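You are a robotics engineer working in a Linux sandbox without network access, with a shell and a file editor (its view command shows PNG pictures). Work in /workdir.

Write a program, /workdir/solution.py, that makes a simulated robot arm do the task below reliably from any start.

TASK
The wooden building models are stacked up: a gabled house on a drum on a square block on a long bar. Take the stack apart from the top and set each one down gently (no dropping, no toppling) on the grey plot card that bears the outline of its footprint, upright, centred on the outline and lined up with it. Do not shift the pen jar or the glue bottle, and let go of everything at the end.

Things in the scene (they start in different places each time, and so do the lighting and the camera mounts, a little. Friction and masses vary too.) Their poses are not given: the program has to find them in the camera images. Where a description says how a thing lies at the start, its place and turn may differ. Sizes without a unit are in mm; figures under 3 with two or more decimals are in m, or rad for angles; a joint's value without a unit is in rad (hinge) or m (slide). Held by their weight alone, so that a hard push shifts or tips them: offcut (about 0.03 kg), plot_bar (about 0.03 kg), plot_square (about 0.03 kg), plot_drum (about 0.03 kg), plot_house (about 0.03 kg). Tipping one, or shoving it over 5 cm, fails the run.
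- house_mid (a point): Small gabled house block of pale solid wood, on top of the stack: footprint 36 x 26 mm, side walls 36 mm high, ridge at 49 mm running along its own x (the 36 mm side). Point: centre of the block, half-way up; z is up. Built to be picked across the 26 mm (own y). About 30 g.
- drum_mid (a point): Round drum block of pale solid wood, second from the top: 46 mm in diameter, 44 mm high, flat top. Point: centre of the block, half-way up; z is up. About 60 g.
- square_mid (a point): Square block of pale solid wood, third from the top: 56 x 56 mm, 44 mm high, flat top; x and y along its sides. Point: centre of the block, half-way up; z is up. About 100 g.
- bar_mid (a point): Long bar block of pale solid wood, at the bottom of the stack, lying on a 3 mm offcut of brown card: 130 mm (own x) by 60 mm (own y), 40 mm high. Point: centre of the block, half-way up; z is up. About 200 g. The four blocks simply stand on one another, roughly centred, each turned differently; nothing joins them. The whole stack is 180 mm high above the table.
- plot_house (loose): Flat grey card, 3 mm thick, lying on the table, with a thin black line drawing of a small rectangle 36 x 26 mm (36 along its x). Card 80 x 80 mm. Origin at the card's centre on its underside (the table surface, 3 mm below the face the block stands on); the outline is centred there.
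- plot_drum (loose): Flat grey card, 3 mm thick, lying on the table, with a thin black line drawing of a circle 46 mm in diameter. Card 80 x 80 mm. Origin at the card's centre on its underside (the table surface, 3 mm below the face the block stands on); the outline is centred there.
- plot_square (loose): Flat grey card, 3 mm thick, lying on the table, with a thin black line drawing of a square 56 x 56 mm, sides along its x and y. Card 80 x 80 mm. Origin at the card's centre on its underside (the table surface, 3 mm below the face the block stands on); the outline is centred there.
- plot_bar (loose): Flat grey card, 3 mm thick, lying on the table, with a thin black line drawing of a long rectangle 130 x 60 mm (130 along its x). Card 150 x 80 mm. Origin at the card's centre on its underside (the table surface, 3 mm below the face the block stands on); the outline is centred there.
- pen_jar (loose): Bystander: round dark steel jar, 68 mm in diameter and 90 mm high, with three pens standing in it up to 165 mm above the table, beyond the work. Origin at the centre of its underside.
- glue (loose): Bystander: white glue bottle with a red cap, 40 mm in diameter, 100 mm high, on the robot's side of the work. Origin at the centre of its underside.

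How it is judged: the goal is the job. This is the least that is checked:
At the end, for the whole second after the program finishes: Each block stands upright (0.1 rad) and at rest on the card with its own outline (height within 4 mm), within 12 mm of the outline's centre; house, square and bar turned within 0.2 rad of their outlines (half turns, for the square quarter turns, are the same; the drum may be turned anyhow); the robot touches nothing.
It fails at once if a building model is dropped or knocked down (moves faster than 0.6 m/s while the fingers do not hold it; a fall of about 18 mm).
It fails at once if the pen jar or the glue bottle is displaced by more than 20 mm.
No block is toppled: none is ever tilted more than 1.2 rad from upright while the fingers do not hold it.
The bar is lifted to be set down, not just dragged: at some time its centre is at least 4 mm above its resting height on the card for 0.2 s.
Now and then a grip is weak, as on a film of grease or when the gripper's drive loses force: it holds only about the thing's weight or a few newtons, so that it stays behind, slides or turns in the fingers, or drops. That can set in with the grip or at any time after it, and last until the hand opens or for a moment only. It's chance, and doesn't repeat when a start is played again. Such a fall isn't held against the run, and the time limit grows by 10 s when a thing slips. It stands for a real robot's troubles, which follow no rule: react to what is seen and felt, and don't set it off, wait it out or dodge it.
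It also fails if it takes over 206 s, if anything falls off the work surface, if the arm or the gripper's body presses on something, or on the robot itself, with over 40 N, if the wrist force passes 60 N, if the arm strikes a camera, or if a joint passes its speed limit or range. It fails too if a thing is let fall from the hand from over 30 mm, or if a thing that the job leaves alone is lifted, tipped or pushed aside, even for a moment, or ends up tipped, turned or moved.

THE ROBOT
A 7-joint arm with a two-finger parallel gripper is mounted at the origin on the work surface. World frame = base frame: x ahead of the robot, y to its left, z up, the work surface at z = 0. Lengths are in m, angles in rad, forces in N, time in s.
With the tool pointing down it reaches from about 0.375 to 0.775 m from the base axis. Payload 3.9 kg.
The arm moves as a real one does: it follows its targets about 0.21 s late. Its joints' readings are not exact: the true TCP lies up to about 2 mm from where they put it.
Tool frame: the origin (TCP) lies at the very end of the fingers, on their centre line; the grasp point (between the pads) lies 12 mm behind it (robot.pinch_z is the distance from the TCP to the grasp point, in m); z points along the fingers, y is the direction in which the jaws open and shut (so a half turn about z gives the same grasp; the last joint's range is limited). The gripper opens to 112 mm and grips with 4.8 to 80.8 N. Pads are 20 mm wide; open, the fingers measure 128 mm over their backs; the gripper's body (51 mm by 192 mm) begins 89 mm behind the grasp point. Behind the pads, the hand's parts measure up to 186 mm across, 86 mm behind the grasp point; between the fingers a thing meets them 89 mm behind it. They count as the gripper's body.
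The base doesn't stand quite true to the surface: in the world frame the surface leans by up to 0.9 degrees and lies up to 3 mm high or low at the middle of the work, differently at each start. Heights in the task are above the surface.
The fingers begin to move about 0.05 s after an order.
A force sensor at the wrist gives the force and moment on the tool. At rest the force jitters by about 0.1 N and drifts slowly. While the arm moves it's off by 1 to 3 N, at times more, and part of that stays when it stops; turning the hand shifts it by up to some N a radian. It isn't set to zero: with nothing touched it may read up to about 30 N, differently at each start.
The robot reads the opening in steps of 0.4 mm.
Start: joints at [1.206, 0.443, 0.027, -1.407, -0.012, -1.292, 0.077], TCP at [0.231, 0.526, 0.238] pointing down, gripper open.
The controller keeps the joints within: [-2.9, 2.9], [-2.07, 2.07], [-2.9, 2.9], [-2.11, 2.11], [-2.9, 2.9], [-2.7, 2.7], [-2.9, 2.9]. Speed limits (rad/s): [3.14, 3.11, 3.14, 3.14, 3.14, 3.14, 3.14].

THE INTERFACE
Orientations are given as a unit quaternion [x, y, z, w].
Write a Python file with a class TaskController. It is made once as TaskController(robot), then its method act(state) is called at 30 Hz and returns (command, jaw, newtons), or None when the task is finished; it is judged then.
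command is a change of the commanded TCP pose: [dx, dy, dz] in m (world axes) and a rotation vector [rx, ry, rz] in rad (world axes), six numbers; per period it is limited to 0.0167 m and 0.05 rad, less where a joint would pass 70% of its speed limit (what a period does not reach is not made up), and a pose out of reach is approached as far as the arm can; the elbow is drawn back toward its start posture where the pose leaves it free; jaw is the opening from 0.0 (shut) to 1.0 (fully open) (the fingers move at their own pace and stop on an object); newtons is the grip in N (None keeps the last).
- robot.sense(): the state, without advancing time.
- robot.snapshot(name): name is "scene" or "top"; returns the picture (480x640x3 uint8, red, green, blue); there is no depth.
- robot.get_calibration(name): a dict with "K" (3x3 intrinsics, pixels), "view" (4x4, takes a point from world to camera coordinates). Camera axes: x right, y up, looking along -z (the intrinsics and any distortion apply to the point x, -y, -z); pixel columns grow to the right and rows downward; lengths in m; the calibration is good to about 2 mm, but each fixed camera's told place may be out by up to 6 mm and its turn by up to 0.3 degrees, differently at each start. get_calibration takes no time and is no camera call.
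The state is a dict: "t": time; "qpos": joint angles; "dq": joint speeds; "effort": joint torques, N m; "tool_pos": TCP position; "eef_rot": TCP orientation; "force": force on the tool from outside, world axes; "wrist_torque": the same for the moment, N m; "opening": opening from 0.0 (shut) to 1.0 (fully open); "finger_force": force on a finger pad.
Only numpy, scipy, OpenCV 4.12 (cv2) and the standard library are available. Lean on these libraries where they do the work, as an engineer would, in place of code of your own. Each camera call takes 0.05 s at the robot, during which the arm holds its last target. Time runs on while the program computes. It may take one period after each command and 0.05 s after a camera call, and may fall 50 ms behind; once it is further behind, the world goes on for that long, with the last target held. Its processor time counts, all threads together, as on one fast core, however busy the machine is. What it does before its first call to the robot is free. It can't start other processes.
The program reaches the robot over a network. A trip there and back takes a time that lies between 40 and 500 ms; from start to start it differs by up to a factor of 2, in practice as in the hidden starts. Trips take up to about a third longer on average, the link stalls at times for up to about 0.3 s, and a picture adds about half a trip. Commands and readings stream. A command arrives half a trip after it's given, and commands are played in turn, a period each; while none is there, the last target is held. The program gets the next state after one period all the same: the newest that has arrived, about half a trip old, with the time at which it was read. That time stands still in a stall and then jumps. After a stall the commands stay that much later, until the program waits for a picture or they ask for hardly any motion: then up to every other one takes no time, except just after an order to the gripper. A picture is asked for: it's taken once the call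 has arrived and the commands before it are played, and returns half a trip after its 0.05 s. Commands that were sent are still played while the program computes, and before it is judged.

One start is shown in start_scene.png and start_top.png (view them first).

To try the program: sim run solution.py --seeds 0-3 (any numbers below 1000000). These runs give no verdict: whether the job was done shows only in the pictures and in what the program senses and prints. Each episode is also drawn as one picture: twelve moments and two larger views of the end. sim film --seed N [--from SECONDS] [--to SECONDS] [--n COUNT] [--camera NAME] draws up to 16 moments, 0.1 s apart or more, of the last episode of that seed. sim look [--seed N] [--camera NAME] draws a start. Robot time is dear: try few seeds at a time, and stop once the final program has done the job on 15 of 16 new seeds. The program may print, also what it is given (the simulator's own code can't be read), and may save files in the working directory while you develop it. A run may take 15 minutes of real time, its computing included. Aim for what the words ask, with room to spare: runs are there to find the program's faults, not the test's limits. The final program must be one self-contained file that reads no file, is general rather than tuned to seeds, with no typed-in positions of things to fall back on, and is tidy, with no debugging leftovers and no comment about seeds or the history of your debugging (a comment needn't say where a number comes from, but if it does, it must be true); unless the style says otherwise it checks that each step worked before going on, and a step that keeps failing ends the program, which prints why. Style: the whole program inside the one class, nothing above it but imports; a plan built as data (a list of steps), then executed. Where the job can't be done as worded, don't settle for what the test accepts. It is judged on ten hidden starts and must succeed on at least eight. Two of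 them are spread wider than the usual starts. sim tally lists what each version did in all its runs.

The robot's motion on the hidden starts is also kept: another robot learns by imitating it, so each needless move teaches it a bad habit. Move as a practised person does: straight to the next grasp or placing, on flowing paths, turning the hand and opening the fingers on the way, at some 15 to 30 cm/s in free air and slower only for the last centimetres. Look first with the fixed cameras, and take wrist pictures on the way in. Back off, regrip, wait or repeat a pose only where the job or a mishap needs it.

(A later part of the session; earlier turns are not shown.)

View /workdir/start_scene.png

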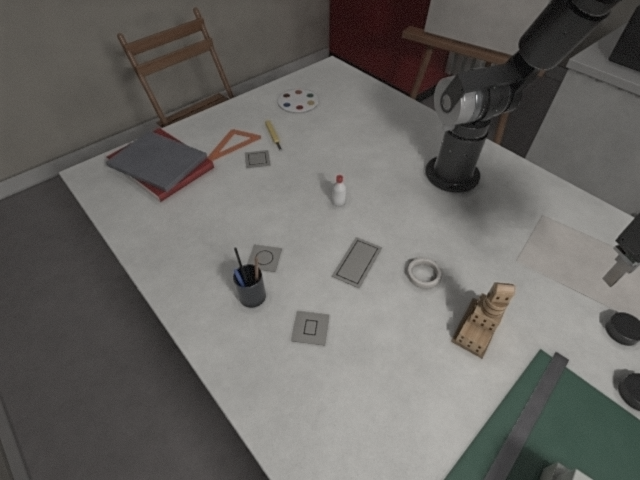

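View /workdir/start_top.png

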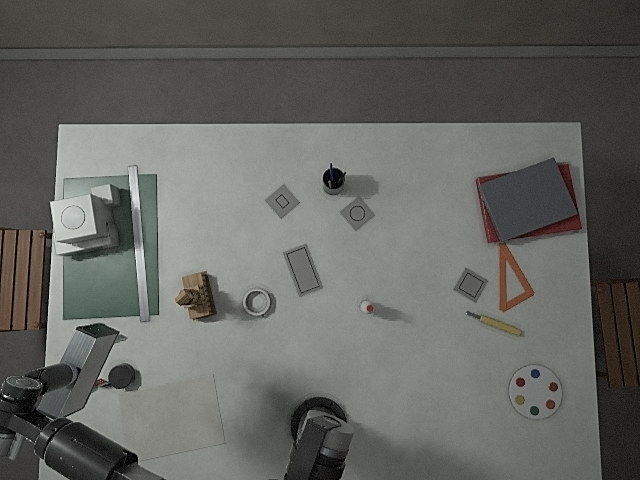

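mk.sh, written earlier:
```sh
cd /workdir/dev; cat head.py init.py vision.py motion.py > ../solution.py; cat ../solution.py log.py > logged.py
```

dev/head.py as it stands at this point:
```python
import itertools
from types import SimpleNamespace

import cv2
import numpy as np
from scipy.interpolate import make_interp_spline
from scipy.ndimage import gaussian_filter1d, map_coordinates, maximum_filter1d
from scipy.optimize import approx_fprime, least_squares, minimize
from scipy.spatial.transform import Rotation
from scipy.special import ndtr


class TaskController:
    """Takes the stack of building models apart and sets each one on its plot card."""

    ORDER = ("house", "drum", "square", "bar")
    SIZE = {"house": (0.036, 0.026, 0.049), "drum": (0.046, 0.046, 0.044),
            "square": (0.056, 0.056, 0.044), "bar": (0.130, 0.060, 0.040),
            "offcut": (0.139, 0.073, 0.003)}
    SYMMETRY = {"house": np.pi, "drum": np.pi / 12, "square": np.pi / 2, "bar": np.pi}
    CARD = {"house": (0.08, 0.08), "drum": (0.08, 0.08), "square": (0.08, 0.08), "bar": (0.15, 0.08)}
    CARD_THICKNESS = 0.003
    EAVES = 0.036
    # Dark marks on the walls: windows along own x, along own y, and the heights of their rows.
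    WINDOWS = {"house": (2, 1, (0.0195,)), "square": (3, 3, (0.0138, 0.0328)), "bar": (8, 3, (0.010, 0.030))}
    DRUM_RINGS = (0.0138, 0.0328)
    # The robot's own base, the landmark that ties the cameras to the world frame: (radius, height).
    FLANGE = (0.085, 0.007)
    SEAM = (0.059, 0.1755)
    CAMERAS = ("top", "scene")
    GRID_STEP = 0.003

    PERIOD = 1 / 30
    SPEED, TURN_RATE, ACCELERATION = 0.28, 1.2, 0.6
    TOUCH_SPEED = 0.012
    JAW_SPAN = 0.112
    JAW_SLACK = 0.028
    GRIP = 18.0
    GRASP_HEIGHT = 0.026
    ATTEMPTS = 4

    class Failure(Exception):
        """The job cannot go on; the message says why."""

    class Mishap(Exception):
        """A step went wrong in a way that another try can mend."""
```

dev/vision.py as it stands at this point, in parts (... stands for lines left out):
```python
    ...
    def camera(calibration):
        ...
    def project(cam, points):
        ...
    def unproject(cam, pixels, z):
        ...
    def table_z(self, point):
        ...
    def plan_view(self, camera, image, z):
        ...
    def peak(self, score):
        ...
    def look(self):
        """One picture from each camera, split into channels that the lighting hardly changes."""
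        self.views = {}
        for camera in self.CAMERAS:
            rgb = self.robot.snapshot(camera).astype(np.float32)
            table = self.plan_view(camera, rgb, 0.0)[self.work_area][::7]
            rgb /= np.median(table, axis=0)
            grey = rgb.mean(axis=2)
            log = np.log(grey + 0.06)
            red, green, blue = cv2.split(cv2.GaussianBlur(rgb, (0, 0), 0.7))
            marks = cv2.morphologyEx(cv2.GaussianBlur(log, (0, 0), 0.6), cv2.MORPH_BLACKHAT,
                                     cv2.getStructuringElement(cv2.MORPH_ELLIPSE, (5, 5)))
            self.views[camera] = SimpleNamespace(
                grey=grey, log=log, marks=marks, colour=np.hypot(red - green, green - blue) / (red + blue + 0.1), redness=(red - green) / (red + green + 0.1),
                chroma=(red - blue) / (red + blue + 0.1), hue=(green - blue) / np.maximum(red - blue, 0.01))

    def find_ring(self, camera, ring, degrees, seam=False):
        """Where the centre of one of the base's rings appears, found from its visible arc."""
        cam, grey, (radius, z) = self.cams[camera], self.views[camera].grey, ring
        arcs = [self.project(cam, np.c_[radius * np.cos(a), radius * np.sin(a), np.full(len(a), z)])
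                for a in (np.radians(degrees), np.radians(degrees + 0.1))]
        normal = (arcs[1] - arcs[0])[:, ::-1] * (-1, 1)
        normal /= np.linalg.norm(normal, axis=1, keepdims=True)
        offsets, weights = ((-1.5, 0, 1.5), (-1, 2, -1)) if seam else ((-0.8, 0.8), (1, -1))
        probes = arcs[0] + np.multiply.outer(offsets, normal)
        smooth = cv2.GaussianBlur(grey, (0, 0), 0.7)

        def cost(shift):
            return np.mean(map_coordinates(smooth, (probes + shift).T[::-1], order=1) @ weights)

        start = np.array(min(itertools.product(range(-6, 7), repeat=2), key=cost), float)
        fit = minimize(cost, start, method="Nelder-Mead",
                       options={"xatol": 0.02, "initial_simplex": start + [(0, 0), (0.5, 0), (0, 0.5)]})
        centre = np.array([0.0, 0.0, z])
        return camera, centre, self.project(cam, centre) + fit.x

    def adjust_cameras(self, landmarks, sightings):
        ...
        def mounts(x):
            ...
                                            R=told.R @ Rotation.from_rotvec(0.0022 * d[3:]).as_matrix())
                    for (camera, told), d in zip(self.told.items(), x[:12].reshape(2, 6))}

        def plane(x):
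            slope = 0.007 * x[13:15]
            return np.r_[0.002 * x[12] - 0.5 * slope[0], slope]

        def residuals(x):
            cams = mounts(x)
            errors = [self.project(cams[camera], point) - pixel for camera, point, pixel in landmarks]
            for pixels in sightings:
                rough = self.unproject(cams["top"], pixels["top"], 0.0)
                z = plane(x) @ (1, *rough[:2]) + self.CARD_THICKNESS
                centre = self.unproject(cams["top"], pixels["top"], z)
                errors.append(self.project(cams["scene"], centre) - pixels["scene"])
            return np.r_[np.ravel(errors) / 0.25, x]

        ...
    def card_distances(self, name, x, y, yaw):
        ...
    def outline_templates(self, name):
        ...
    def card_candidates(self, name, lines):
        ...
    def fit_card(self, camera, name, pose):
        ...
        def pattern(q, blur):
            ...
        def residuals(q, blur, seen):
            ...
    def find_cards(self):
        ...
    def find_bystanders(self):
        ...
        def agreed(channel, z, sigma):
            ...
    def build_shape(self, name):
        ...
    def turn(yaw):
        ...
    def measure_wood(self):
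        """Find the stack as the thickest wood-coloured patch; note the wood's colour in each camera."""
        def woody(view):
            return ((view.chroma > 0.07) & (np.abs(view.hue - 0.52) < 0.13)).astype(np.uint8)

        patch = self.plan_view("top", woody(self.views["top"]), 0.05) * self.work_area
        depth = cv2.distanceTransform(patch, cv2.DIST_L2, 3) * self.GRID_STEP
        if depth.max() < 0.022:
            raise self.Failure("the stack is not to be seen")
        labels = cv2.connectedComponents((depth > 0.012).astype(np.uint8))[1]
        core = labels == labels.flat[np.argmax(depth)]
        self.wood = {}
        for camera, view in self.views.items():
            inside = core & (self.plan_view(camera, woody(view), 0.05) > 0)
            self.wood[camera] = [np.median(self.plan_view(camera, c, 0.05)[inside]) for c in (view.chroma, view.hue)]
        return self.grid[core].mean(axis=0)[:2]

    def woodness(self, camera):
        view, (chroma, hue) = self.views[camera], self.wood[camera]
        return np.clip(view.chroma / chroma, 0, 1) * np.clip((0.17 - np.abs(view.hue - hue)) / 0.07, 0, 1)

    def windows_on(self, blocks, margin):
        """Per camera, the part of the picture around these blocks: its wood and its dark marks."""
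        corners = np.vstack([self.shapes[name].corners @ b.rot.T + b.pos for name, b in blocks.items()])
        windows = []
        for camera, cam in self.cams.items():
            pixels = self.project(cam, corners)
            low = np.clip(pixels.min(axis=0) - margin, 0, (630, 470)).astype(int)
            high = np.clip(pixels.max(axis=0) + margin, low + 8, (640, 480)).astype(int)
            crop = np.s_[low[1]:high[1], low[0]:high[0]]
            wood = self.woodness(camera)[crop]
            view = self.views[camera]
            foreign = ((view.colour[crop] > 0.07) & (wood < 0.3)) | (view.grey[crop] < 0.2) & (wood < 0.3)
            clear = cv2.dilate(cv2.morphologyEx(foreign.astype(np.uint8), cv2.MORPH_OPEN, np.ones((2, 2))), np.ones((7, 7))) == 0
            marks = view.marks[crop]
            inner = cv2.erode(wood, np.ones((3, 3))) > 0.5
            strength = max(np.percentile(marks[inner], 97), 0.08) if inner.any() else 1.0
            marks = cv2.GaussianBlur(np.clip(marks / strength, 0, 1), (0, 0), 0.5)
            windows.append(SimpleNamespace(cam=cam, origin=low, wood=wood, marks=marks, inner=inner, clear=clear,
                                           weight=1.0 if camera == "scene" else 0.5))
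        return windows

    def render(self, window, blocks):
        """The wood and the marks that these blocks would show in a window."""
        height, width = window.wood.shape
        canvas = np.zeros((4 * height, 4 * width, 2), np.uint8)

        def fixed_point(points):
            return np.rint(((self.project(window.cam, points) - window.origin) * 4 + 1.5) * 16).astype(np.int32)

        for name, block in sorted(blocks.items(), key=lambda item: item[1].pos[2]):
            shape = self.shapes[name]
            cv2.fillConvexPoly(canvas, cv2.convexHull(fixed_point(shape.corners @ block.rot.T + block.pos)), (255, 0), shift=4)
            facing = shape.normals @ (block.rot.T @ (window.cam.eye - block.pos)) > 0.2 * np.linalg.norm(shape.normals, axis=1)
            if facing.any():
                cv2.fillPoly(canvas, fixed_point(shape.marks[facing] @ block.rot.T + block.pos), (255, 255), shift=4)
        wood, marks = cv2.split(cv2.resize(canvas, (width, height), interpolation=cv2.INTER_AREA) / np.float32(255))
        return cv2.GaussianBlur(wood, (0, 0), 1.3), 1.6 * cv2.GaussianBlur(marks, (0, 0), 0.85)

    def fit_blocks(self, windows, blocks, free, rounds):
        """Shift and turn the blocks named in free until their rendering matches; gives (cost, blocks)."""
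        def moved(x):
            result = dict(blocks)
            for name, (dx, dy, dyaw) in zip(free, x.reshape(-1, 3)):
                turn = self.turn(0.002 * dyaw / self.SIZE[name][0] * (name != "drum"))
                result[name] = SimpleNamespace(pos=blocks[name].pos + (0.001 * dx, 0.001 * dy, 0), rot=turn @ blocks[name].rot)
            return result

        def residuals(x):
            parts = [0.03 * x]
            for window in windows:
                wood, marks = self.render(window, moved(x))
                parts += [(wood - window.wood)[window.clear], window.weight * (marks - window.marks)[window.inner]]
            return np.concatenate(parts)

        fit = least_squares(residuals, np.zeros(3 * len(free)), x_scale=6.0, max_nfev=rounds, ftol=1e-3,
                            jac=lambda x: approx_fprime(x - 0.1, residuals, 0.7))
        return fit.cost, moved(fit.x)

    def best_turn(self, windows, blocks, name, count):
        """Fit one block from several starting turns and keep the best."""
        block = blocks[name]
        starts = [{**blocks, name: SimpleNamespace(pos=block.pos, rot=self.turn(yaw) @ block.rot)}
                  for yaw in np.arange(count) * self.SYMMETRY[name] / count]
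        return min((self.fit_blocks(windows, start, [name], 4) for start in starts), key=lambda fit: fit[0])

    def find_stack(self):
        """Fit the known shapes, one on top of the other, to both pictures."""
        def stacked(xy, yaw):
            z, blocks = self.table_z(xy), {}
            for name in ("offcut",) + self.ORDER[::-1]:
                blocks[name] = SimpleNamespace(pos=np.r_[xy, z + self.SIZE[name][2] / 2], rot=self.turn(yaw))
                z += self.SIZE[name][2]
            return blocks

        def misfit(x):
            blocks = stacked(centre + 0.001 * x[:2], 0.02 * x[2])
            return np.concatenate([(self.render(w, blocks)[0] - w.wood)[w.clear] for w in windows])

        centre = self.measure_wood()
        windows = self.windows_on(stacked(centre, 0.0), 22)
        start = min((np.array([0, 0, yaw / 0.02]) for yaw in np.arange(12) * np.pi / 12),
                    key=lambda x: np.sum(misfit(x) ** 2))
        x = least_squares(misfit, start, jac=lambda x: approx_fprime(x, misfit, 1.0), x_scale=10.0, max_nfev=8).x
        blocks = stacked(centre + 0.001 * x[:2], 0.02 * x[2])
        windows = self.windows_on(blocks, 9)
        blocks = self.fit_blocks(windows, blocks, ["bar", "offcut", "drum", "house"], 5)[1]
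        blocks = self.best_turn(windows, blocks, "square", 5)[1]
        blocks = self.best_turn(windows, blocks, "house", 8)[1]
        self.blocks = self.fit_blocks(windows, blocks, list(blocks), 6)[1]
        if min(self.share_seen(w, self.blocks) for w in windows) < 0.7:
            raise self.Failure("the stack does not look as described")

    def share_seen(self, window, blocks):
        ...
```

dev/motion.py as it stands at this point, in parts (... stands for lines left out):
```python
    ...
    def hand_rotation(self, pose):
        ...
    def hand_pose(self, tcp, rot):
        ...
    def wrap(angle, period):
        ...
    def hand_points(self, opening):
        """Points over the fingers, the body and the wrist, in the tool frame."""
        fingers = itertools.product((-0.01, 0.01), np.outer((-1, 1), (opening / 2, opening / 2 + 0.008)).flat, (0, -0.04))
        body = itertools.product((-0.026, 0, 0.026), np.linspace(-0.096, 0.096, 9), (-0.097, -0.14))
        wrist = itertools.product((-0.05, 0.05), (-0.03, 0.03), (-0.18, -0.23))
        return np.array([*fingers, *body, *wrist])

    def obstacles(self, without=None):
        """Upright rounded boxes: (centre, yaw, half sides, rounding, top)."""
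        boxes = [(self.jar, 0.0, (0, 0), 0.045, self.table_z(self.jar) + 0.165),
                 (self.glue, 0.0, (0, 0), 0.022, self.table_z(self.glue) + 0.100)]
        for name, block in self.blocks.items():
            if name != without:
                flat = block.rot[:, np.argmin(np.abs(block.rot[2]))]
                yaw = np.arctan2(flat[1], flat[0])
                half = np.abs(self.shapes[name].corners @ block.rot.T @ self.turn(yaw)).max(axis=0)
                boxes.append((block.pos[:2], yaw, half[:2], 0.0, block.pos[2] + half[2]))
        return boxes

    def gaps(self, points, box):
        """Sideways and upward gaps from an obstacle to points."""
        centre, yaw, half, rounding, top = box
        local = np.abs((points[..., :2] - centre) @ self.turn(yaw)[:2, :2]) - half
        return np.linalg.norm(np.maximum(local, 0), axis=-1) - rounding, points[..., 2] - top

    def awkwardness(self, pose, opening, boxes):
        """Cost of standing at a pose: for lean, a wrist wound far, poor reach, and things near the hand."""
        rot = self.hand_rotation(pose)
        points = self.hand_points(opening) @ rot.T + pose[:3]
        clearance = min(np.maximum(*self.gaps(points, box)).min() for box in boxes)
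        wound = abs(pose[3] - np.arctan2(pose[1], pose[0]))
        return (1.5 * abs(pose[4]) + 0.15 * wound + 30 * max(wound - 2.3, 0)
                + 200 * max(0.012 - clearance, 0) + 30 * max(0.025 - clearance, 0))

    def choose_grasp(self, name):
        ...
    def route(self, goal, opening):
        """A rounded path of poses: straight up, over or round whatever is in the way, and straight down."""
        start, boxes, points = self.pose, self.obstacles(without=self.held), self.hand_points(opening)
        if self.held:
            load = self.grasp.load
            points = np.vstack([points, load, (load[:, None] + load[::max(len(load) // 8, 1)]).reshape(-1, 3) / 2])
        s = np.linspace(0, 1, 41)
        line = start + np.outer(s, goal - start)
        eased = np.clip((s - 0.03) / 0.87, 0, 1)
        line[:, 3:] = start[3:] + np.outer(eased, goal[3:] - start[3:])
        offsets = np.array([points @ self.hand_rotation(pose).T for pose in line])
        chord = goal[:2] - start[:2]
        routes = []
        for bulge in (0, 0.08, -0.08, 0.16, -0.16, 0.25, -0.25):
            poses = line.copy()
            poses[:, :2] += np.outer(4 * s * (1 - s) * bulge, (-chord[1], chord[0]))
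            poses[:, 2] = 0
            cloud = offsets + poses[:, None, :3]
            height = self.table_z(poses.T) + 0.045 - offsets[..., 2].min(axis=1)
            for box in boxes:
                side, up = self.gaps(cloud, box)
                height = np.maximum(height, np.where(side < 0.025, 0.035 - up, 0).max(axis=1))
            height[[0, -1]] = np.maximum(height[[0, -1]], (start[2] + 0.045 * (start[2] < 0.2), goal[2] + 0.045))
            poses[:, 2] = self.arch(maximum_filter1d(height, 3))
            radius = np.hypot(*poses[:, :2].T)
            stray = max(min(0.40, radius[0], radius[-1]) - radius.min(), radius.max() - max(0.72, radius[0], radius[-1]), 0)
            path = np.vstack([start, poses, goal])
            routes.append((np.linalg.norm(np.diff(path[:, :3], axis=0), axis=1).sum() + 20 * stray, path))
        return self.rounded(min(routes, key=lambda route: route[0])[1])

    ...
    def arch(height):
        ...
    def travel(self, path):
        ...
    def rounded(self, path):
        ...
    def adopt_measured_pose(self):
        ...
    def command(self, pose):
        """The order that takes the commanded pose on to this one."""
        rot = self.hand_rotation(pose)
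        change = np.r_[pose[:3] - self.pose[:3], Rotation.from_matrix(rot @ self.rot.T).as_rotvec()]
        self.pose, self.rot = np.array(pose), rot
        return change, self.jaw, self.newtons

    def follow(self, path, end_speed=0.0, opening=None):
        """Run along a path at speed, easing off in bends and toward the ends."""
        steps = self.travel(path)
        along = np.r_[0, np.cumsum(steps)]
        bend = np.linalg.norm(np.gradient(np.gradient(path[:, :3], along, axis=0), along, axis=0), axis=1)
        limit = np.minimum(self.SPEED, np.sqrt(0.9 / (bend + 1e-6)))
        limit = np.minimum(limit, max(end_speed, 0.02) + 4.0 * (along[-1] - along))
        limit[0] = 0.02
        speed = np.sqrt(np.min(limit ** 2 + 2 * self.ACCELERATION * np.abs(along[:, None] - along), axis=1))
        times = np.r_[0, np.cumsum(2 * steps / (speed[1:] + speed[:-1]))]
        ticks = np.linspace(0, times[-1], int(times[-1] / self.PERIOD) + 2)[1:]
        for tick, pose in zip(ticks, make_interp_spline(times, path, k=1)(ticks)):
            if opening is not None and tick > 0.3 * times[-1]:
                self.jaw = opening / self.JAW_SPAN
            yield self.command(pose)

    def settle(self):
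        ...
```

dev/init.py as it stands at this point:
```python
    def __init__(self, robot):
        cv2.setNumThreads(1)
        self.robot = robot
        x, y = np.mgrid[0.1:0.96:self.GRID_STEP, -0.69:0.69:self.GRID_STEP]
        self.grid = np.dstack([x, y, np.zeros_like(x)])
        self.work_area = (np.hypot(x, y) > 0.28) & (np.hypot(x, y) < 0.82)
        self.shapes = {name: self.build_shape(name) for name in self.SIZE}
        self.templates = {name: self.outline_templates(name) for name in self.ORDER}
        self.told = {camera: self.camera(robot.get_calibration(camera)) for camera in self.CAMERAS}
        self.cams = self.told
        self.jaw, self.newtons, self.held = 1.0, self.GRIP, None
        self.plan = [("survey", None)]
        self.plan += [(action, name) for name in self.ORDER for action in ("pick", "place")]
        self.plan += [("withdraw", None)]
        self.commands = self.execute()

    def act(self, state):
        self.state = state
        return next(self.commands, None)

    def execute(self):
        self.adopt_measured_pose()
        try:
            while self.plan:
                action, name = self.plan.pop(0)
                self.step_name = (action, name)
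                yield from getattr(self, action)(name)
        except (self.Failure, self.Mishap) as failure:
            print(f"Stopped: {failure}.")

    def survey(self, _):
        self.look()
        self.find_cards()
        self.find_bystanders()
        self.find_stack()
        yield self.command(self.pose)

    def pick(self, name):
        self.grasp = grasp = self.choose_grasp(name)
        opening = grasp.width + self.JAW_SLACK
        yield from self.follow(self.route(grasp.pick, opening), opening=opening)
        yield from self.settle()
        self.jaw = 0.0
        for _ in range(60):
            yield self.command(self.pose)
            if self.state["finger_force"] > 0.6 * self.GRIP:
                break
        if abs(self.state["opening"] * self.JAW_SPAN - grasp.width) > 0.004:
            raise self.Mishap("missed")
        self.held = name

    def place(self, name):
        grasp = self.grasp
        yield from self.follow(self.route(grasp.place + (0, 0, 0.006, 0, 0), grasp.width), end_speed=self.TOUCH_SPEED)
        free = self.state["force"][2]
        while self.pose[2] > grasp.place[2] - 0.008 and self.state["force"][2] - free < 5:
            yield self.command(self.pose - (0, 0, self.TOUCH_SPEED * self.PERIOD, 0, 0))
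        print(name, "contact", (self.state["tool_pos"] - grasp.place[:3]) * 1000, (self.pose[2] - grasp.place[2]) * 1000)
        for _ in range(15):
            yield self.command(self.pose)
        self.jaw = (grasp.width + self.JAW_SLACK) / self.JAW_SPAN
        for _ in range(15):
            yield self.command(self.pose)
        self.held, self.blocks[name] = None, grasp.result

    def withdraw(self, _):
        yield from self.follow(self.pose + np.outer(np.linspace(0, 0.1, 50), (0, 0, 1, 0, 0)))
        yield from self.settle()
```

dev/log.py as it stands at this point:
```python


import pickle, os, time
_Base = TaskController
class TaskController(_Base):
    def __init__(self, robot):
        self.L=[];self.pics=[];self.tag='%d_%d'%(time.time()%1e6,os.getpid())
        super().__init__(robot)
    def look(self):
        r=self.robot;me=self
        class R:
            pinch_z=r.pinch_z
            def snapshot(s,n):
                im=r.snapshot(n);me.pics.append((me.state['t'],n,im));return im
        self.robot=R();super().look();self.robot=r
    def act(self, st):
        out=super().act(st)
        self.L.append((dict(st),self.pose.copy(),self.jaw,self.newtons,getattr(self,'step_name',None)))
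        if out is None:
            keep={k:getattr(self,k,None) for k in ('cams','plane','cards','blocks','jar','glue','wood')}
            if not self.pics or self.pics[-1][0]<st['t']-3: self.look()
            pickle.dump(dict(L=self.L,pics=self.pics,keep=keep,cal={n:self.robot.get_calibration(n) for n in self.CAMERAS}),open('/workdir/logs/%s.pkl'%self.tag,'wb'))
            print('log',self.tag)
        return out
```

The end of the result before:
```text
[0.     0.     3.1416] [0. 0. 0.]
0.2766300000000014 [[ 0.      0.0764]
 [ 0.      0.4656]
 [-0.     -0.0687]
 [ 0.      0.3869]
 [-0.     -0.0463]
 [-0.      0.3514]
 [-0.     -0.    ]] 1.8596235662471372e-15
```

```bash
cd /workdir/dev; python3 - <<'E'
t=open('head.py').read()
a=t.index("    PERIOD =");b=t.index("    class Failure")
t=t[:a]+'''    # The arm's first six joints: (axis, offset to the next), and the usable shoulder-to-wrist distance.
    LINKS = (((0, 0, 1), (0, 0.076, 0.277)), ((0, 1, 0), (0, 0, 0.466)), ((0, 0, 1), (0, -0.069, 0)),
             ((0, -1, 0), (0, 0, 0.387)), ((0, 0, 1), (0, -0.046, 0)), ((0, -1, 0), (0, 0, 0.351)))
    REACH = (0.44, 0.81)
    PERIOD = 1 / 30
    SPEED, TURN_RATE, ACCELERATION = 0.28, 1.2, 0.6
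    JAW_SPAN, JAW_SLACK = 0.112, 0.028
    GRASP_HEIGHT = 0.026
    # The light grip lets a block slide in the fingers before it can be pressed hard onto its card.
    GRIP, LIGHT_GRIP = 15.0, 6.0
    TOUCH_SPEED, TOUCH_FORCE = 0.010, 3.0
    ATTEMPTS = 5

'''+t[b:]
t=t.replace("import itertools\n","import itertools\nfrom collections import Counter, deque\n")
open('head.py','w').write(t)

t=open('vision.py').read()
t=t.replace('''    def find_ring(''','''    def arm_mask(self, camera):
        """The pixels that the arm and hand may be hiding."""
        cam, mask = self.cams[camera], np.zeros((480, 640), np.uint8)
        rot, joints = Rotation.identity(), [np.zeros(3)]
        for angle, (axis, offset) in zip(self.state["qpos"], self.LINKS):
            rot = rot * Rotation.from_rotvec(angle * np.array(axis))
            joints.append(joints[-1] + rot.apply(offset))
        joints[-1] = joints[-1] - rot.apply((0, 0, 0.22))
        for point in np.linspace(joints[:-1], joints[1:], 10).reshape(-1, 3):
            radius = (0.14 if np.hypot(*point[:2]) < 0.25 else 0.08) * cam.K[0, 0] / (cam.R[2] @ (point - cam.eye))
            cv2.circle(mask, tuple(self.project(cam, point).astype(int).tolist()), int(radius), 1, -1)
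        hand = self.hand_points(self.jaw * self.JAW_SPAN) @ self.rot.T + self.pose[:3]
        cv2.fillConvexPoly(mask, cv2.convexHull(self.project(cam, hand).astype(np.int32)), 1)
        return cv2.dilate(mask, np.ones((5, 5))) > 0

    def find_ring(''')
t=t.replace("""                grey=grey, log=log, marks=marks, colour=np.hypot(red - green, green - blue) / (red + blue + 0.1), redness=(red - green) / (red + green + 0.1),
""","""                grey=grey, log=log, marks=marks, hidden=self.arm_mask(camera),
                colour=np.hypot(red - green, green - blue) / (red + blue + 0.1), redness=(red - green) / (red + green + 0.1),
""")
a=t.index("    def windows_on");b=t.index("    def render")
t=t[:a]+'''    def windows_on(self, blocks, margin):
        """Per camera, the part of the picture around these blocks: its wood and its dark marks."""
        corners = np.vstack([self.shapes[name].corners @ b.rot.T + b.pos for name, b in blocks.items()])
        windows = []
        for camera, cam in self.cams.items():
            view, pixels = self.views[camera], self.project(cam, corners)
            low = np.clip(pixels.min(axis=0) - margin, 0, (630, 470)).astype(int)
            high = np.clip(pixels.max(axis=0) + margin, low + 8, (640, 480)).astype(int)
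            crop = np.s_[low[1]:high[1], low[0]:high[0]]
            wood = view.wood[crop]
            # Strong colours bleed into their neighbours, and dark things may stand in front.
            foreign = (((view.colour[crop] > 0.07) | (view.grey[crop] < 0.2)) & (wood < 0.3)).astype(np.uint8)
            foreign = cv2.dilate(cv2.morphologyEx(foreign, cv2.MORPH_OPEN, np.ones((2, 2))), np.ones((7, 7)))
            inner = (cv2.erode(wood, np.ones((3, 3))) > 0.5) & ~view.hidden[crop]
            strength = max(np.percentile(view.marks[crop][inner], 97), 0.08) if inner.any() else 1.0
            marks = cv2.GaussianBlur(np.clip(view.marks[crop] / strength, 0, 1), (0, 0), 0.5)
            windows.append(SimpleNamespace(cam=cam, origin=low, wood=wood, marks=marks, inner=inner,
                                           clear=(foreign == 0) & ~view.hidden[crop],
                                           weight=1.0 if camera == "scene" else 0.5))
        return windows

'''+t[b:]
a=t.index("    def woodness");b=t.index("    def windows_on")
t=t[:a]+'''    def mark_wood(self):
        for camera, (chroma, hue) in self.wood.items():
            view = self.views[camera]
            view.wood = np.clip(view.chroma / chroma, 0, 1) * np.clip((0.17 - np.abs(view.hue - hue)) / 0.07, 0, 1)

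'''+t[b:]
t=t.replace("        return self.grid[core]","        self.mark_wood()\n        return self.grid[core]")
t=t.replace('''        self.wood = {}
''','')
t=t.replace('''np.maximum(red - blue, 0.01))
''','''np.maximum(red - blue, 0.01))
        self.mark_wood()
''')
t=t.replace('''        def residuals(x):
            parts = [0.03 * x]
            for window in windows:
                wood, marks = self.render(window, moved(x))
                parts += [(wood - window.wood)[window.clear], window.weight * (marks - window.marks)[window.inner]]
            return np.concatenate(parts)
''','''        def residuals(x):
            return np.r_[0.03 * x, self.mismatch(windows, moved(x))]
''')
t=t.replace('''    def fit_blocks(''','''    def mismatch(self, windows, blocks):
        parts = []
        for window in windows:
            wood, marks = self.render(window, blocks)
            parts += [(wood - window.wood)[window.clear], window.weight * (marks - window.marks)[window.inner]]
        return np.concatenate(parts)

    def fit_blocks(''')
t=t.replace('''                turn = self.turn(0.002 * dyaw / self.SIZE[name][0] * (name != "drum"))
''','''                spins_freely = name == "drum" and self.is_upright(blocks[name])
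                turn = self.turn(0.0 if spins_freely else 0.002 * dyaw / self.SIZE[name][0])
''')
t=t.replace('''        starts = [{**blocks, name: SimpleNamespace(pos=block.pos, rot=self.turn(yaw) @ block.rot)}
                  for yaw in np.arange(count) * self.SYMMETRY[name] / count]''','''        period = self.SYMMETRY[name] if self.is_upright(block) else 2 * np.pi
        starts = [{**blocks, name: SimpleNamespace(pos=block.pos, rot=self.turn(yaw) @ block.rot)}
                  for yaw in np.arange(count) * period / count]''')
a=t.index("        if min(self.share_seen")
t=t[:a]+'''        if any(self.sighting(name) is False for name in self.ORDER):
            raise self.Failure("the stack does not look as described")

    def sighting(self, name):
        """Whether wood shows where this block is thought to be; None if neither camera has a clear view."""
        block, shares = {name: self.blocks[name]}, []
        for window in self.windows_on(block, 4):
            expected = self.render(window, block)[0] > 0.7
            if np.sum(expected & window.clear) > 0.6 * np.sum(expected):
                shares.append(np.mean(window.wood[expected & window.clear] > 0.4))
        return bool(np.mean(shares) > 0.75) if shares else None

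    def refit(self, names):
        windows = self.windows_on({name: self.blocks[name] for name in names}, 9)
        self.blocks = self.fit_blocks(windows, self.blocks, names, 8)[1]

    def search(self, name):
        """Find a lost block, on the table or on another block, standing or lying, in the unexplained wood."""
        wood, spare = {}, {}
        for camera, view in self.views.items():
            whole = SimpleNamespace(cam=self.cams[camera], origin=np.zeros(2), wood=view.wood)
            wood[camera] = np.maximum(view.wood, np.float32(0.2))
            spare[camera] = np.maximum(view.wood - self.render(whole, self.blocks)[0], 0)
        supports = [(None, np.abs(np.hypot(self.grid[..., 0], self.grid[..., 1]) - 0.55) < 0.35)]
        supports += [(box[-1], self.gaps(self.grid, box)[0] <= 0) for box in map(self.box, self.blocks)]
        height, options = self.SIZE[name][2], []
        for level, area in supports:
            z = (level or 0.0) + height / 2
            score = sum(self.plan_view(c, spare[c], z) for c in self.CAMERAS)
            score *= self.plan_view("top", wood["top"], z) * self.plan_view("scene", wood["scene"], z)
            xy = self.peak(cv2.GaussianBlur(score, (0, 0), 0.3 * self.SIZE[name][1] / self.GRID_STEP) * area)
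            level = level or self.table_z(xy) + self.CARD_THICKNESS / 2
            block = SimpleNamespace(pos=np.r_[xy, level + height / 2], rot=np.eye(3))
            windows = self.windows_on({name: block}, 25 if name == "bar" else 14)
            cost, blocks = self.best_turn(windows, {**self.blocks, name: block}, name, 6 if name == "bar" else 2)
            options.append((cost - np.sum(self.mismatch(windows, self.blocks) ** 2) / 2, level, windows, blocks[name].pos))
        gain, level, windows, pos = min(options, key=lambda option: option[0])
        fits = []
        for rot in Rotation.from_rotvec(np.pi / 2 * np.array([(0, 0, 0), (0, 1, 0), (1, 0, 0)])).as_matrix():
            block = SimpleNamespace(pos=np.r_[pos[:2], level + np.abs(rot[2]) @ self.SIZE[name] / 2], rot=rot)
            fits.append(self.best_turn(windows, {**self.blocks, name: block}, name, 10))
        self.blocks = self.fit_blocks(windows, min(fits, key=lambda fit: fit[0])[1], [name], 8)[1]
        if gain > -10 or not self.sighting(name):
            del self.blocks[name]
            raise self.Mishap(f"the {name} is not to be seen")

    @staticmethod
    def is_upright(block):
        return block.rot[2, 2] > 0.9

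    def on_its_card(self, name):
        block, card = self.blocks[name], self.cards[name]
        offset = block.pos - card.pos - (0, 0, self.SIZE[name][2] / 2)
        turn = self.wrap(np.arctan2(block.rot[1, 0], block.rot[0, 0]) - card.yaw, self.SYMMETRY[name])
        return self.is_upright(block) and np.linalg.norm(offset) < 0.008 and abs(turn) < 0.15

'''
open('vision.py','w').write(t)

t=open('motion.py').read()
a=t.index("    def obstacles");b=t.index("    def gaps")
t=t[:a]+'''    def box(self, name):
        """A block as an upright rounded box: (centre, yaw, half sides, rounding, top)."""
        block = self.blocks[name]
        level_axis = block.rot[:, np.argmin(np.abs(block.rot[2]))]
        yaw = np.arctan2(level_axis[1], level_axis[0])
        half = np.abs(self.shapes[name].corners @ block.rot.T @ self.turn(yaw)).max(axis=0)
        rounding = half[0] if name == "drum" and self.is_upright(block) else 0.0
        return block.pos[:2], yaw, half[:2] - rounding, rounding, block.pos[2] + half[2]

    def obstacles(self, without=None):
        return [(self.jar, 0.0, (0, 0), 0.045, self.table_z(self.jar) + 0.165),
                (self.glue, 0.0, (0, 0), 0.022, self.table_z(self.glue) + 0.100),
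                *(self.box(name) for name in self.blocks if name != without)]

'''+t[b:]
a=t.index("    def awkwardness");b=t.index("    def route")
t=t[:a]+'''    def overreach(self, poses):
        """How far the worst of these poses puts the wrist outside the arm's reach."""
        yaw, tilt = poses[:, 3], poses[:, 4]
        pointing = np.c_[np.cos(yaw) * np.sin(tilt), np.sin(yaw) * np.sin(tilt), -np.cos(tilt)]
        stretch = np.linalg.norm(poses[:, :3] - self.LINKS[-1][1][2] * pointing - (0, 0, self.LINKS[0][1][2]), axis=1)
        return max(self.REACH[0] - stretch.min(), stretch.max() - self.REACH[1], 0.0)

    def awkwardness(self, pose, points, boxes):
        """Cost of working at a pose: for lean, a wrist wound far, poor reach, and things near the hand."""
        cloud = points @ self.hand_rotation(pose).T + pose[:3]
        clearance = min(np.maximum(*self.gaps(cloud, box)).min() for box in boxes)
        wound = abs(pose[3] - np.arctan2(pose[1], pose[0]))
        return (1.5 * abs(pose[4]) + 0.15 * wound + 30 * max(wound - 2.4, 0)
                + 300 * self.overreach(pose + np.outer((0, 0.07), (0, 0, 1, 0, 0)))
                + 300 * max(0.008 - clearance, 0) + 60 * max(0.013 - clearance, 0))

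    def choose_grasp(self, name):
        """The grasp, and the way round to set the block down, that are easiest at both ends.

        A block on its side is taken with the hand leaning one way and stood up by leaning it the other.
        """
        block, card, size = self.blocks[name], self.cards[name], np.array(self.SIZE[name])
        boxes = self.obstacles(without=name)
        rest = card.pos + (0, 0, size[2] / 2)
        centre_height = np.abs(block.rot[2]) @ size / 2
        pinch = (0, 0, self.GRASP_HEIGHT - size[2] / 2) + block.rot[2] * max(0.022 - centre_height, 0) * (not self.is_upright(block))
        turns = np.arange(0, 2 * np.pi - 1e-6, self.SYMMETRY[name])
        options = []
        for across, tilt in itertools.product((1, 0), np.radians((0, 12, -12, 24, -24, 36, -36, 45, -45))):
            if size[across] + self.JAW_SLACK > self.JAW_SPAN or (across == 0 and self.is_upright(block)):
                continue
            points, ends = self.hand_points(size[across] + self.JAW_SLACK), []
            for centre, rot in ((block.pos, block.rot), (rest, self.turn(card.yaw))):
                ends.append([])
                for turn in turns:
                    own = rot @ self.turn(turn)
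                    hand = own @ self.hand_rotation((0, 0, 0, (1 - across) * np.pi / 2, tilt))
                    if abs(hand[2, 1]) < 0.05 and hand[2, 2] < -0.55:
                        held_at = own @ pinch if ends[0] is not ends[-1] else rot @ pinch
                        pose = self.hand_pose(centre + held_at + self.robot.pinch_z * hand[:, 2], hand)
                        ends[-1].append((self.awkwardness(pose, points, boxes), pose))
            for (pick_cost, pick), (place_cost, place) in itertools.product(*ends):
                cost = pick_cost + place_cost + 0.4 * (abs(pick[3] - self.pose[3]) + abs(place[3] - pick[3]))
                options.append((cost, size[across], pick, place))
        if not options:
            raise self.Failure(f"the {name} lies so that the hand cannot stand it up")
        cost, width, pick, place = min(options, key=lambda option: option[0])
        carried = self.hand_rotation(place) @ self.hand_rotation(pick).T
        place[:3] = rest + carried @ (pick[:3] - block.pos)
        return SimpleNamespace(pick=pick, place=place, width=width, cost=cost,
                               result=SimpleNamespace(pos=rest, rot=carried @ block.rot),
                               load=(self.shapes[name].corners @ block.rot.T + block.pos - pick[:3]) @ self.hand_rotation(pick))

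'''+t[b:]
t=t.replace('''                    own = rot @ self.turn(turn)
                    hand = own @ self.hand_rotation((0, 0, 0, (1 - across) * np.pi / 2, tilt))
''','''                    hand = rot @ self.hand_rotation((0, 0, 0, turn + (1 - across) * np.pi / 2, tilt))
''').replace('''                        held_at = own @ pinch if ends[0] is not ends[-1] else rot @ pinch
''','').replace("centre + held_at +","centre + rot @ pinch +")
t=t.replace("np.where(side < 0.025, 0.035 - up, 0)","np.where(side < 0.025, headroom - up, 0)")
t=t.replace("        chord = goal","        headroom = 0.045 if self.held else 0.03\n        chord = goal")
t=t.replace("(start[2] + 0.045 * (start[2] < 0.2), goal[2] + 0.045))","(start[2], goal[2]))")
t=t.replace('''            radius = np.hypot(*poses[:, :2].T)
            stray = max(min(0.40, radius[0], radius[-1]) - radius.min(), radius.max() - max(0.72, radius[0], radius[-1]), 0)
''','').replace("20 * stray","50 * self.overreach(poses)")
t=t.replace("0.25, -0.25):","0.25, -0.25, 0.35, -0.35):")
a=t.index("    def follow")
t=t[:a]+'''    def follow(self, path, end_speed=0.02, opening=None):
        """Run along a path at speed, easing off in bends and toward the ends; brake if something goes wrong."""
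        steps = self.travel(path)
        along = np.r_[0, np.cumsum(steps)]
        bend = np.linalg.norm(np.gradient(np.gradient(path[:, :3], along, axis=0), along, axis=0), axis=1)
        limit = np.minimum(self.SPEED, np.sqrt(0.9 / (bend + 1e-6)))
        limit = np.minimum(limit, end_speed + 4.0 * (along[-1] - along))
        limit[0] = 0.02
        speed = np.sqrt(np.min(limit ** 2 + 2 * self.ACCELERATION * np.abs(along[:, None] - along), axis=1))
        times = np.r_[0, np.cumsum(2 * steps / (speed[1:] + speed[:-1]))]
        pose_at = make_interp_spline(times, path, k=1)
        for time in np.linspace(0, times[-1], int(times[-1] / self.PERIOD) + 2)[1:]:
            trouble = self.trouble()
            if trouble:
                for later in time + self.PERIOD * np.cumsum(np.linspace(1, 0, 7)) - self.PERIOD:
                    yield self.command(pose_at(min(later, times[-1])))
                raise self.Mishap(trouble)
            if opening is not None and time > 0.3 * times[-1]:
                self.jaw = opening / self.JAW_SPAN
            yield self.command(pose_at(time))

    def trouble(self):
        if self.held and self.opening() < self.grasp.width - 0.004:
            return f"the {self.held} slipped from the fingers"
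        if not self.held and self.state["force"][2] - np.median(self.forces) > 15:
            return "the hand ran into something"
        return None

    def opening(self):
        return self.state["opening"] * self.JAW_SPAN

    def wait_until(self, condition, seconds):
        """Hold still until the condition is met; gives whether it was."""
        for _ in range(int(seconds / self.PERIOD)):
            if condition():
                return True
            yield self.command(self.pose)
        return False

    def arrive(self, tolerance):
        """Wait for the lagging arm to close in on the commanded pose."""
        def near():
            error = self.state["tool_pos"] - self.pose[:3]
            return np.hypot(*error[:2]) < 0.004 and abs(error[2]) < tolerance

        if not (yield from self.wait_until(lambda: near() or self.trouble(), 2.5)) or not near():
            raise self.Mishap(self.trouble() or "the arm did not reach its target")
'''
open('motion.py','w').write(t)

t=open('init.py').read()
a=t.index("        self.jaw, self.newtons")
t=t[:a]+'''        self.wood, self.blocks, self.placed, self.confirmed = {}, {}, set(), set()
        self.jaw, self.newtons, self.held = 1.0, self.GRIP, None
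        self.forces = deque(maxlen=25)
        self.plan = [("survey", None)] + self.steps_for(self.ORDER)
        self.commands = self.execute()

    def act(self, state):
        self.state = state
        self.forces.append(state["force"][2])
        return next(self.commands, None)

    # ------------------------------------------------------------------ the plan

    @staticmethod
    def steps_for(names):
        return [(action, name) for name in names for action in ("pick", "place")] + [("withdraw", None), ("inspect", None)]

    def execute(self):
        """Carry out the plan step by step; after a mishap, look afresh and plan the rest again."""
        self.adopt_measured_pose()
        mishaps = Counter()
        try:
            while self.plan:
                action, name = self.step = self.plan.pop(0)
                try:
                    yield from getattr(self, action)(name)
                except self.Mishap as mishap:
                    name = mishap.args[1] if len(mishap.args) > 1 else name
                    mishaps[name] += 1
                    print(f"{self.state['t']:.1f} s, {action}: {mishap.args[0]}.")
                    if mishaps[name] >= self.ATTEMPTS:
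                        raise self.Failure(f"{action} keeps going wrong") from mishap
                    self.plan = [("stand_back", name), ("replan", name)]
            print("All four blocks were seen standing on their cards.")
        except self.Failure as failure:
            print(f"Stopped: {failure}.")

    def survey(self, _):
        self.look()
        self.find_cards()
        self.find_bystanders()
        self.find_stack()
        yield self.command(self.pose)

    def pick(self, name):
        self.grasp = grasp = self.choose_grasp(name)
        opening = grasp.width + self.JAW_SLACK
        yield from self.follow(self.route(grasp.pick, opening), opening=opening)
        yield from self.arrive(0.010)
        self.jaw, self.newtons = 0.0, self.GRIP
        yield self.command(self.pose)
        if self.placed - self.confirmed:
            self.check_placed()
        gripped = yield from self.wait_until(lambda: self.state["finger_force"] > 0.6 * self.GRIP, 1.5)
        if not gripped or abs(self.opening() - grasp.width) > 0.004:
            raise self.Mishap(f"the fingers have no proper hold on the {name}")
        self.held = name

    def place(self, name):
        grasp, up = self.grasp, np.array([0, 0, 1, 0, 0])
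        yield from self.follow(self.route(grasp.place + 0.005 * up, grasp.width), end_speed=self.TOUCH_SPEED)
        self.newtons, free = self.LIGHT_GRIP, np.median(self.forces)

        def down():
            return self.state["force"][2] - free > self.TOUCH_FORCE and self.state["tool_pos"][2] < grasp.place[2] + 0.008

        while not (down() or self.trouble()) and self.pose[2] > grasp.place[2] - 0.009:
            yield self.command(self.pose - self.TOUCH_SPEED * self.PERIOD * up)
        yield from self.wait_until(lambda: down() or self.trouble(), 0.6)
        if self.trouble():
            raise self.Mishap(self.trouble())
        self.touch = (down(), self.state["tool_pos"] - grasp.place[:3])
        yield from self.let_go()
        self.blocks[name] = grasp.result
        self.placed.add(name)

    def let_go(self):
        self.jaw, self.held = min((self.grasp.width + self.JAW_SLACK) / self.JAW_SPAN, 1.0), None
        if not (yield from self.wait_until(lambda: self.opening() > self.grasp.width + 0.002, 2.0)):
            raise self.Failure("the fingers do not open")

    def withdraw(self, _):
        yield from self.follow(np.linspace(self.pose, self.pose + (0, 0, 0.10, 0, 0), 50), end_speed=0.05)
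        yield from self.arrive(0.03)

    def check_placed(self):
        """Look at the blocks set down but not yet seen to stand right."""
        self.look()
        for name in self.placed - self.confirmed:
            if self.sighting(name) is not None:
                self.refit([name])
                if self.sighting(name) and self.on_its_card(name):
                    self.confirmed.add(name)

    def inspect(self, _):
        self.check_placed()
        for name in self.ORDER:
            if name not in self.confirmed:
                raise self.Mishap(f"the {name} is not seen to stand on its outline", name)
        yield self.command(self.pose)

    def stand_back(self, name):
        """Open the hand and swing it aside, out of both cameras' way."""
        spot = self.pose[:2] if self.held or name not in self.blocks else self.blocks[name].pos[:2]
        if self.jaw == 0.0:
            yield from self.let_go()
        yield from self.wait_until(lambda: np.abs(self.state["dq"]).max() < 0.02, 1.5)
        self.adopt_measured_pose()
        azimuth = np.arctan2(spot[1], spot[0])
        azimuth += 0.7 if azimuth < -0.7 else -0.7
        lookout = np.array([0.47 * np.cos(azimuth), 0.47 * np.sin(azimuth), 0.23, azimuth, 0.0])
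        lookout[3] += np.clip(self.pose[3] - azimuth, -2.0, 2.0)
        yield from self.follow(self.route(lookout, self.jaw * self.JAW_SPAN), end_speed=0.05)
        yield from self.arrive(0.02)

    def replan(self, name):
        """Find the troubled block and any other that has gone from its place, then plan what is left to do."""
        self.look()
        lost = [other for other in self.ORDER[::-1]
                if other == name or other not in self.blocks or self.sighting(other) is False]
        self.blocks = {other: block for other, block in self.blocks.items() if other not in lost}
        for other in lost:
            self.search(other)
        for other in self.ORDER[::-1]:
            if other not in self.confirmed and self.sighting(other):
                self.refit([other])
        self.placed = {other for other in self.ORDER if self.on_its_card(other)}
        self.confirmed = {other for other in self.placed if other in self.confirmed or self.sighting(other)}
        left = sorted(set(self.ORDER) - self.placed, key=lambda other: (other not in lost, -self.blocks[other].pos[2]))
        self.plan = self.steps_for(left) if left else [("inspect", None)]
        yield self.command(self.pose)

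'''
open('init.py','w').write(t)
t=open('log.py').read()
t=t.replace("getattr(self,'step_name',None)","getattr(self,'step',None)")
t=t.replace("    def act(self, st):","""    def choose_grasp(self,name):
        g=super().choose_grasp(name)
        if g.cost>3 or g.pick[4] or abs(g.pick[4])>.01:
            if g.cost>3 or abs(g.pick[4])>.01: print(name,'cost %.1f'%g.cost,g.pick.round(2),g.place.round(2))
        return g
    def place(self,name):
        yield from super().place(name)
        self.T=getattr(self,'T',[])+[(name,self.touch,self.grasp.pick,self.grasp.place)]
    def on_its_card(self,name):
        b,c=self.blocks[name],self.cards[name];ok=super().on_its_card(name)
        if name in self.placed: print('  seen',name,((b.pos-c.pos)[:2]*1000).round(1),'%.2f'%self.wrap(np.arctan2(b.rot[1,0],b.rot[0,0])-c.yaw,self.SYMMETRY[name]),ok,'touch',*['%d %.1f'%(t[1][0],t[1][1][2]*1000) for t in self.T if t[0]==name])
        return ok
    def search(self,name):
        super().search(name);b=self.blocks[name];print('  found',name,(b.pos*1000).round(0),'z axis',b.rot[:,2].round(2),'x',b.rot[:,0].round(2))
    def act(self, st):""").replace("me.pics.append((me.state['t'],n,im))","me.pics.append((me.state['t'],n,im,dict(me.state),me.pose.copy(),me.jaw,dict(me.blocks)))").replace("'wood')","'wood','T')")
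open('log.py','w').write(t)
E
sh mk.sh; cd ..; sim run dev/logged.py --seeds 1-4
```

```text
seed 1: ran (37.88 s, 0.45 s of it while the program computed)
  peaks (forces smoothed over 0.04 s; joint_speed as a share of its limit): {'wrist_N': 18.39, 'joint_speed': 0.46}
  printed:
      seen house [ 4.  -2.1] -0.01 True touch 1 -2.4
      seen drum [-0.3  0.4] 0.00 True touch 1 1.6
    bar cost 5.0 [ 0.44 -0.1   0.02 -2.52  0.63] [ 0.71 -0.13  0.02 -0.14  0.63]
      seen square [ 1.7 -0.2] -0.00 True touch 1 -0.3
      seen bar [2.  0.5] 0.00 True touch 1 -0.4
    All four blocks were seen standing on their cards.
    log 216598_5910
seed 2: ran (40.87 s, 0.67 s of it while the program computed)
  peaks (forces smoothed over 0.04 s; joint_speed as a share of its limit): {'wrist_N': 12.17, 'joint_speed': 0.27}
  printed:
      seen house [ 1.5 -0.7] -0.07 True touch 1 -3.1
      seen drum [ 1.3 -0.7] 0.00 True touch 1 -0.4
      seen square [ 0.  -0.1] -0.00 True touch 1 0.2
      seen bar [ 2.8 -1.3] -0.01 True touch 1 -0.2
    All four blocks were seen standing on their cards.
    log 216598_5909
seed 3: ran (39.59 s, 0.65 s of it while the program computed)
  peaks (forces smoothed over 0.04 s; joint_speed as a share of its limit): {'wrist_N': 22.53, 'joint_speed': 0.37}
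  printed:
      seen house [-1.7 -2.9] 0.07 True touch 1 -1.5
      seen drum [ 1.  -1.4] -0.00 True touch 1 0.5
      seen square [ 2.1 -1.5] 0.04 True touch 1 -1.5
      seen bar [-0. -0.] -0.00 True touch 1 -1.0
    All four blocks were seen standing on their cards.
    log 216598_5914
seed 4: ran (37.85 s, 0.76 s of it while the program computed)
  peaks (forces smoothed over 0.04 s; joint_speed as a share of its limit): {'wrist_N': 13.01, 'joint_speed': 0.21}
  printed:
      seen house [ 0.7 -0.4] -0.02 True touch 1 -4.2
      seen drum [ 1.5 -0.8] 0.00 True touch 1 -1.4
      seen square [-0.2 -0. ] -0.03 True touch 1 -0.2
      seen bar [0.6 0.6] -0.00 True touch 1 -1.8
    All four blocks were seen standing on their cards.
    log 216598_5913
seed 1 drawn, picture: /workdir/pics/film_22_1.png
seed 2 drawn, picture: /workdir/pics/film_22_2.png
seed 3 drawn, picture: /workdir/pics/film_22_3.png
seed 4 drawn, picture: /workdir/pics/film_22_4.png
4 run
```

View /workdir/pics/film_22_1.png

```bash
cd /workdir/dev; cat > ev.py <<'E'
import pickle,sys,numpy as np,glob
np.set_printoptions(suppress=True,precision=1,linewidth=200,floatmode='fixed')
for tag in sys.argv[1:]:
  for f in sorted(glob.glob('/workdir/logs/*%s*'%tag)):
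    D=pickle.load(open(f,'rb'));L=D['L'];print(f[14:],'plane',D['keep']['plane']*1000)
    i=0
    while i<len(L):
        j=i
        while j<len(L) and L[j][4]==L[i][4]: j+=1
        S=L[i:j];F=np.array([s[0]['force'] for s in S]);dF=F-np.median(F,0);k=np.linalg.norm(dF,axis=1).argmax()
        ff=[s[0]['finger_force'] for s in S if s[2]==0 and s[3]>10]
        if L[i][4][0] in('pick','place'): print('   ',L[i][4],'%.1f-%.1f'%(S[0][0]['t'],S[-1][0]['t']),'dF',dF[k],'at %.2f'%S[k][0]['t'],'minff %.1f'%min(ff[3:] or [0]) if L[i][4][0]=='place' else '')
        i=j
E
python3 ev.py 216598
```

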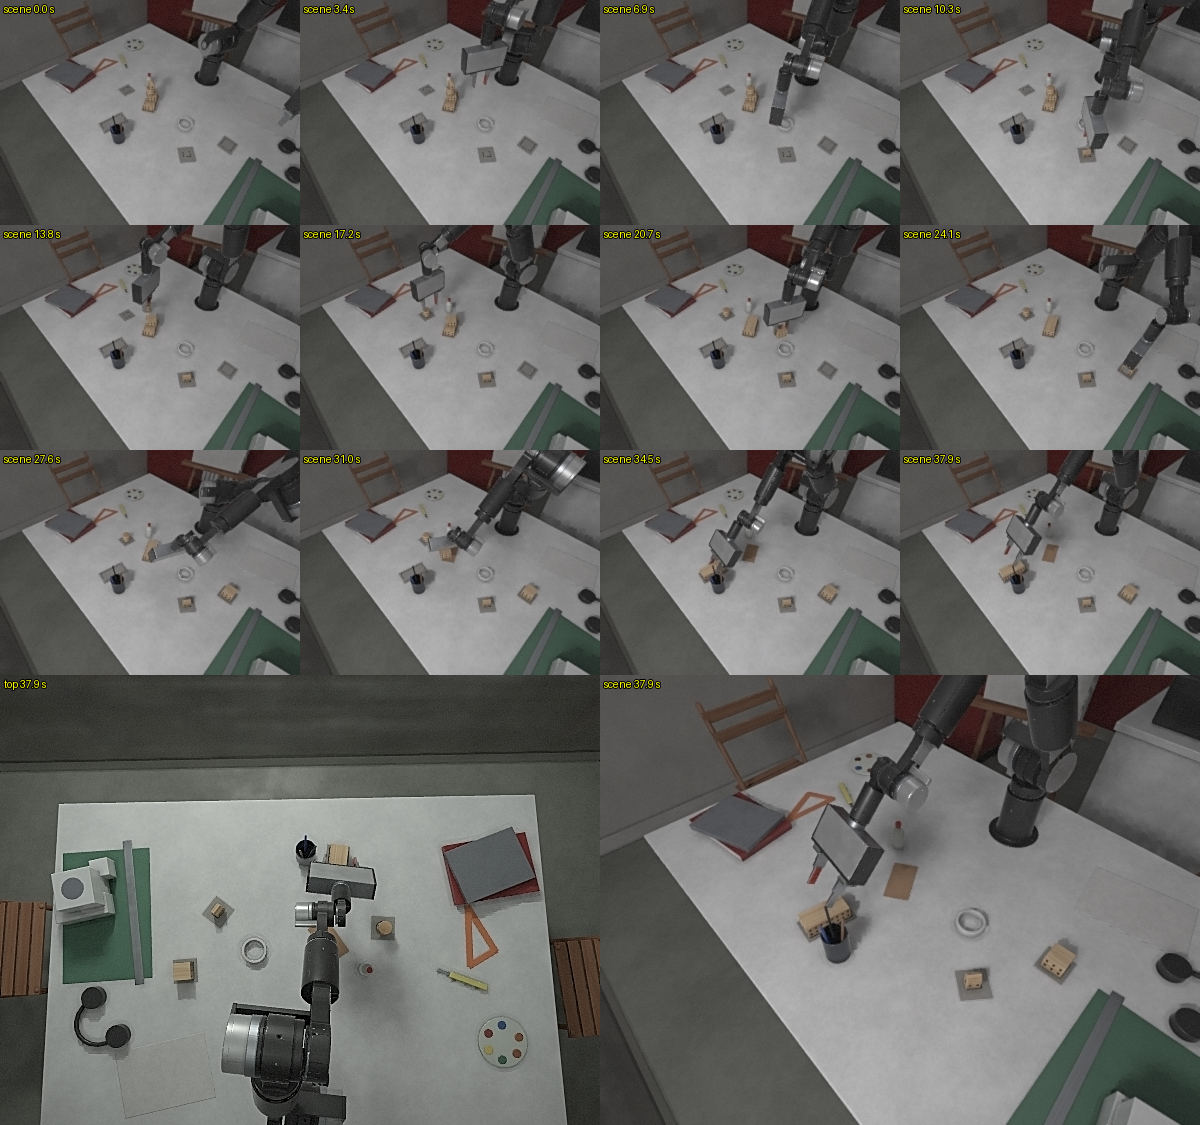

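```text
216598_5909.pkl plane [-1.6 -0.3 12.4]
    ('pick', 'house') 1.2-6.3 dF [-2.8  0.9  0.5] at 4.17 
    ('place', 'house') 6.4-11.0 dF [-2.6  0.3 12.8] at 10.86 minff 14.9
    ('pick', 'drum') 11.0-14.3 dF [-1.8 -1.7 -1.0] at 13.59 
    ('place', 'drum') 15.0-20.6 dF [-2.5 -1.4 12.3] at 20.45 minff 15.0
    ('pick', 'square') 20.7-25.2 dF [-0.4 -0.2  2.5] at 22.15 
    ('place', 'square') 26.0-29.2 dF [-0.8  1.8 12.4] at 28.98 minff 14.9
    ('pick', 'bar') 29.2-31.6 dF [-0.7  0.5 -2.6] at 29.82 
    ('place', 'bar') 32.5-37.5 dF [-1.0  0.2 12.9] at 37.31 minff 15.0
216598_5910.pkl plane [ 3.1 -7.1  3.1]
    ('pick', 'house') 1.0-5.0 dF [-0.4  0.7  2.9] at 1.87 
    ('place', 'house') 5.1-9.2 dF [-3.8 -0.4 21.0] at 5.12 minff 14.8
    ('pick', 'drum') 9.3-12.2 dF [-1.5 -2.9 -0.1] at 11.67 
    ('place', 'drum') 12.9-16.1 dF [-1.7  1.0 11.7] at 16.00 minff 15.0
    ('pick', 'square') 16.1-18.4 dF [-0.1 -2.0 -1.9] at 17.36 
    ('place', 'square') 19.2-23.4 dF [-0.8  0.0 11.6] at 23.36 minff 14.9
    ('pick', 'bar') 23.5-29.0 dF [ 0.7  5.6 -0.8] at 28.03 
    ('place', 'bar') 29.7-34.8 dF [-2.5 -1.3 12.1] at 34.77 minff 14.9
216598_5913.pkl plane [ 3.1 -4.8  2.3]
    ('pick', 'house') 1.3-6.3 dF [-1.3 -3.1  0.1] at 2.25 
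    ('place', 'house') 6.3-11.8 dF [-1.0 -0.7 10.8] at 11.61 minff 14.2
    ('pick', 'drum') 11.8-15.8 dF [-2.8  1.3  1.4] at 13.34 
    ('place', 'drum') 16.6-20.5 dF [-1.8  0.7 12.2] at 20.39 minff 15.0
    ('pick', 'square') 20.5-23.4 dF [ 1.3  2.6 -1.0] at 22.43 
    ('place', 'square') 24.0-27.1 dF [-1.0  2.8 12.9] at 24.31 minff 15.0
    ('pick', 'bar') 27.1-29.1 dF [ 0.0 -2.7  0.4] at 28.32 
    ('place', 'bar') 29.8-34.6 dF [-1.5 -1.2 14.0] at 34.40 minff 14.9
216598_5914.pkl plane [-8.1  7.2  4.8]
    ('pick', 'house') 1.4-6.2 dF [-2.4 -0.2 -0.7] at 3.10 
    ('place', 'house') 6.3-10.8 dF [-6.4  4.0 23.3] at 6.68 minff 14.9
    ('pick', 'drum') 10.8-13.6 dF [1.2 1.9 0.2] at 12.93 
    ('place', 'drum') 14.6-18.3 dF [-3.4 -0.2 13.0] at 18.10 minff 15.0
    ('pick', 'square') 18.3-21.0 dF [ 1.7 -2.9  1.4] at 19.82 
    ('place', 'square') 21.9-27.1 dF [-2.5 -2.4 14.4] at 26.93 minff 15.0
    ('pick', 'bar') 27.1-31.2 dF [-1.4  1.4  1.7] at 28.34 
    ('place', 'bar') 32.2-36.0 dF [-2.2 -0.6 14.3] at 35.88 minff 15.0
```

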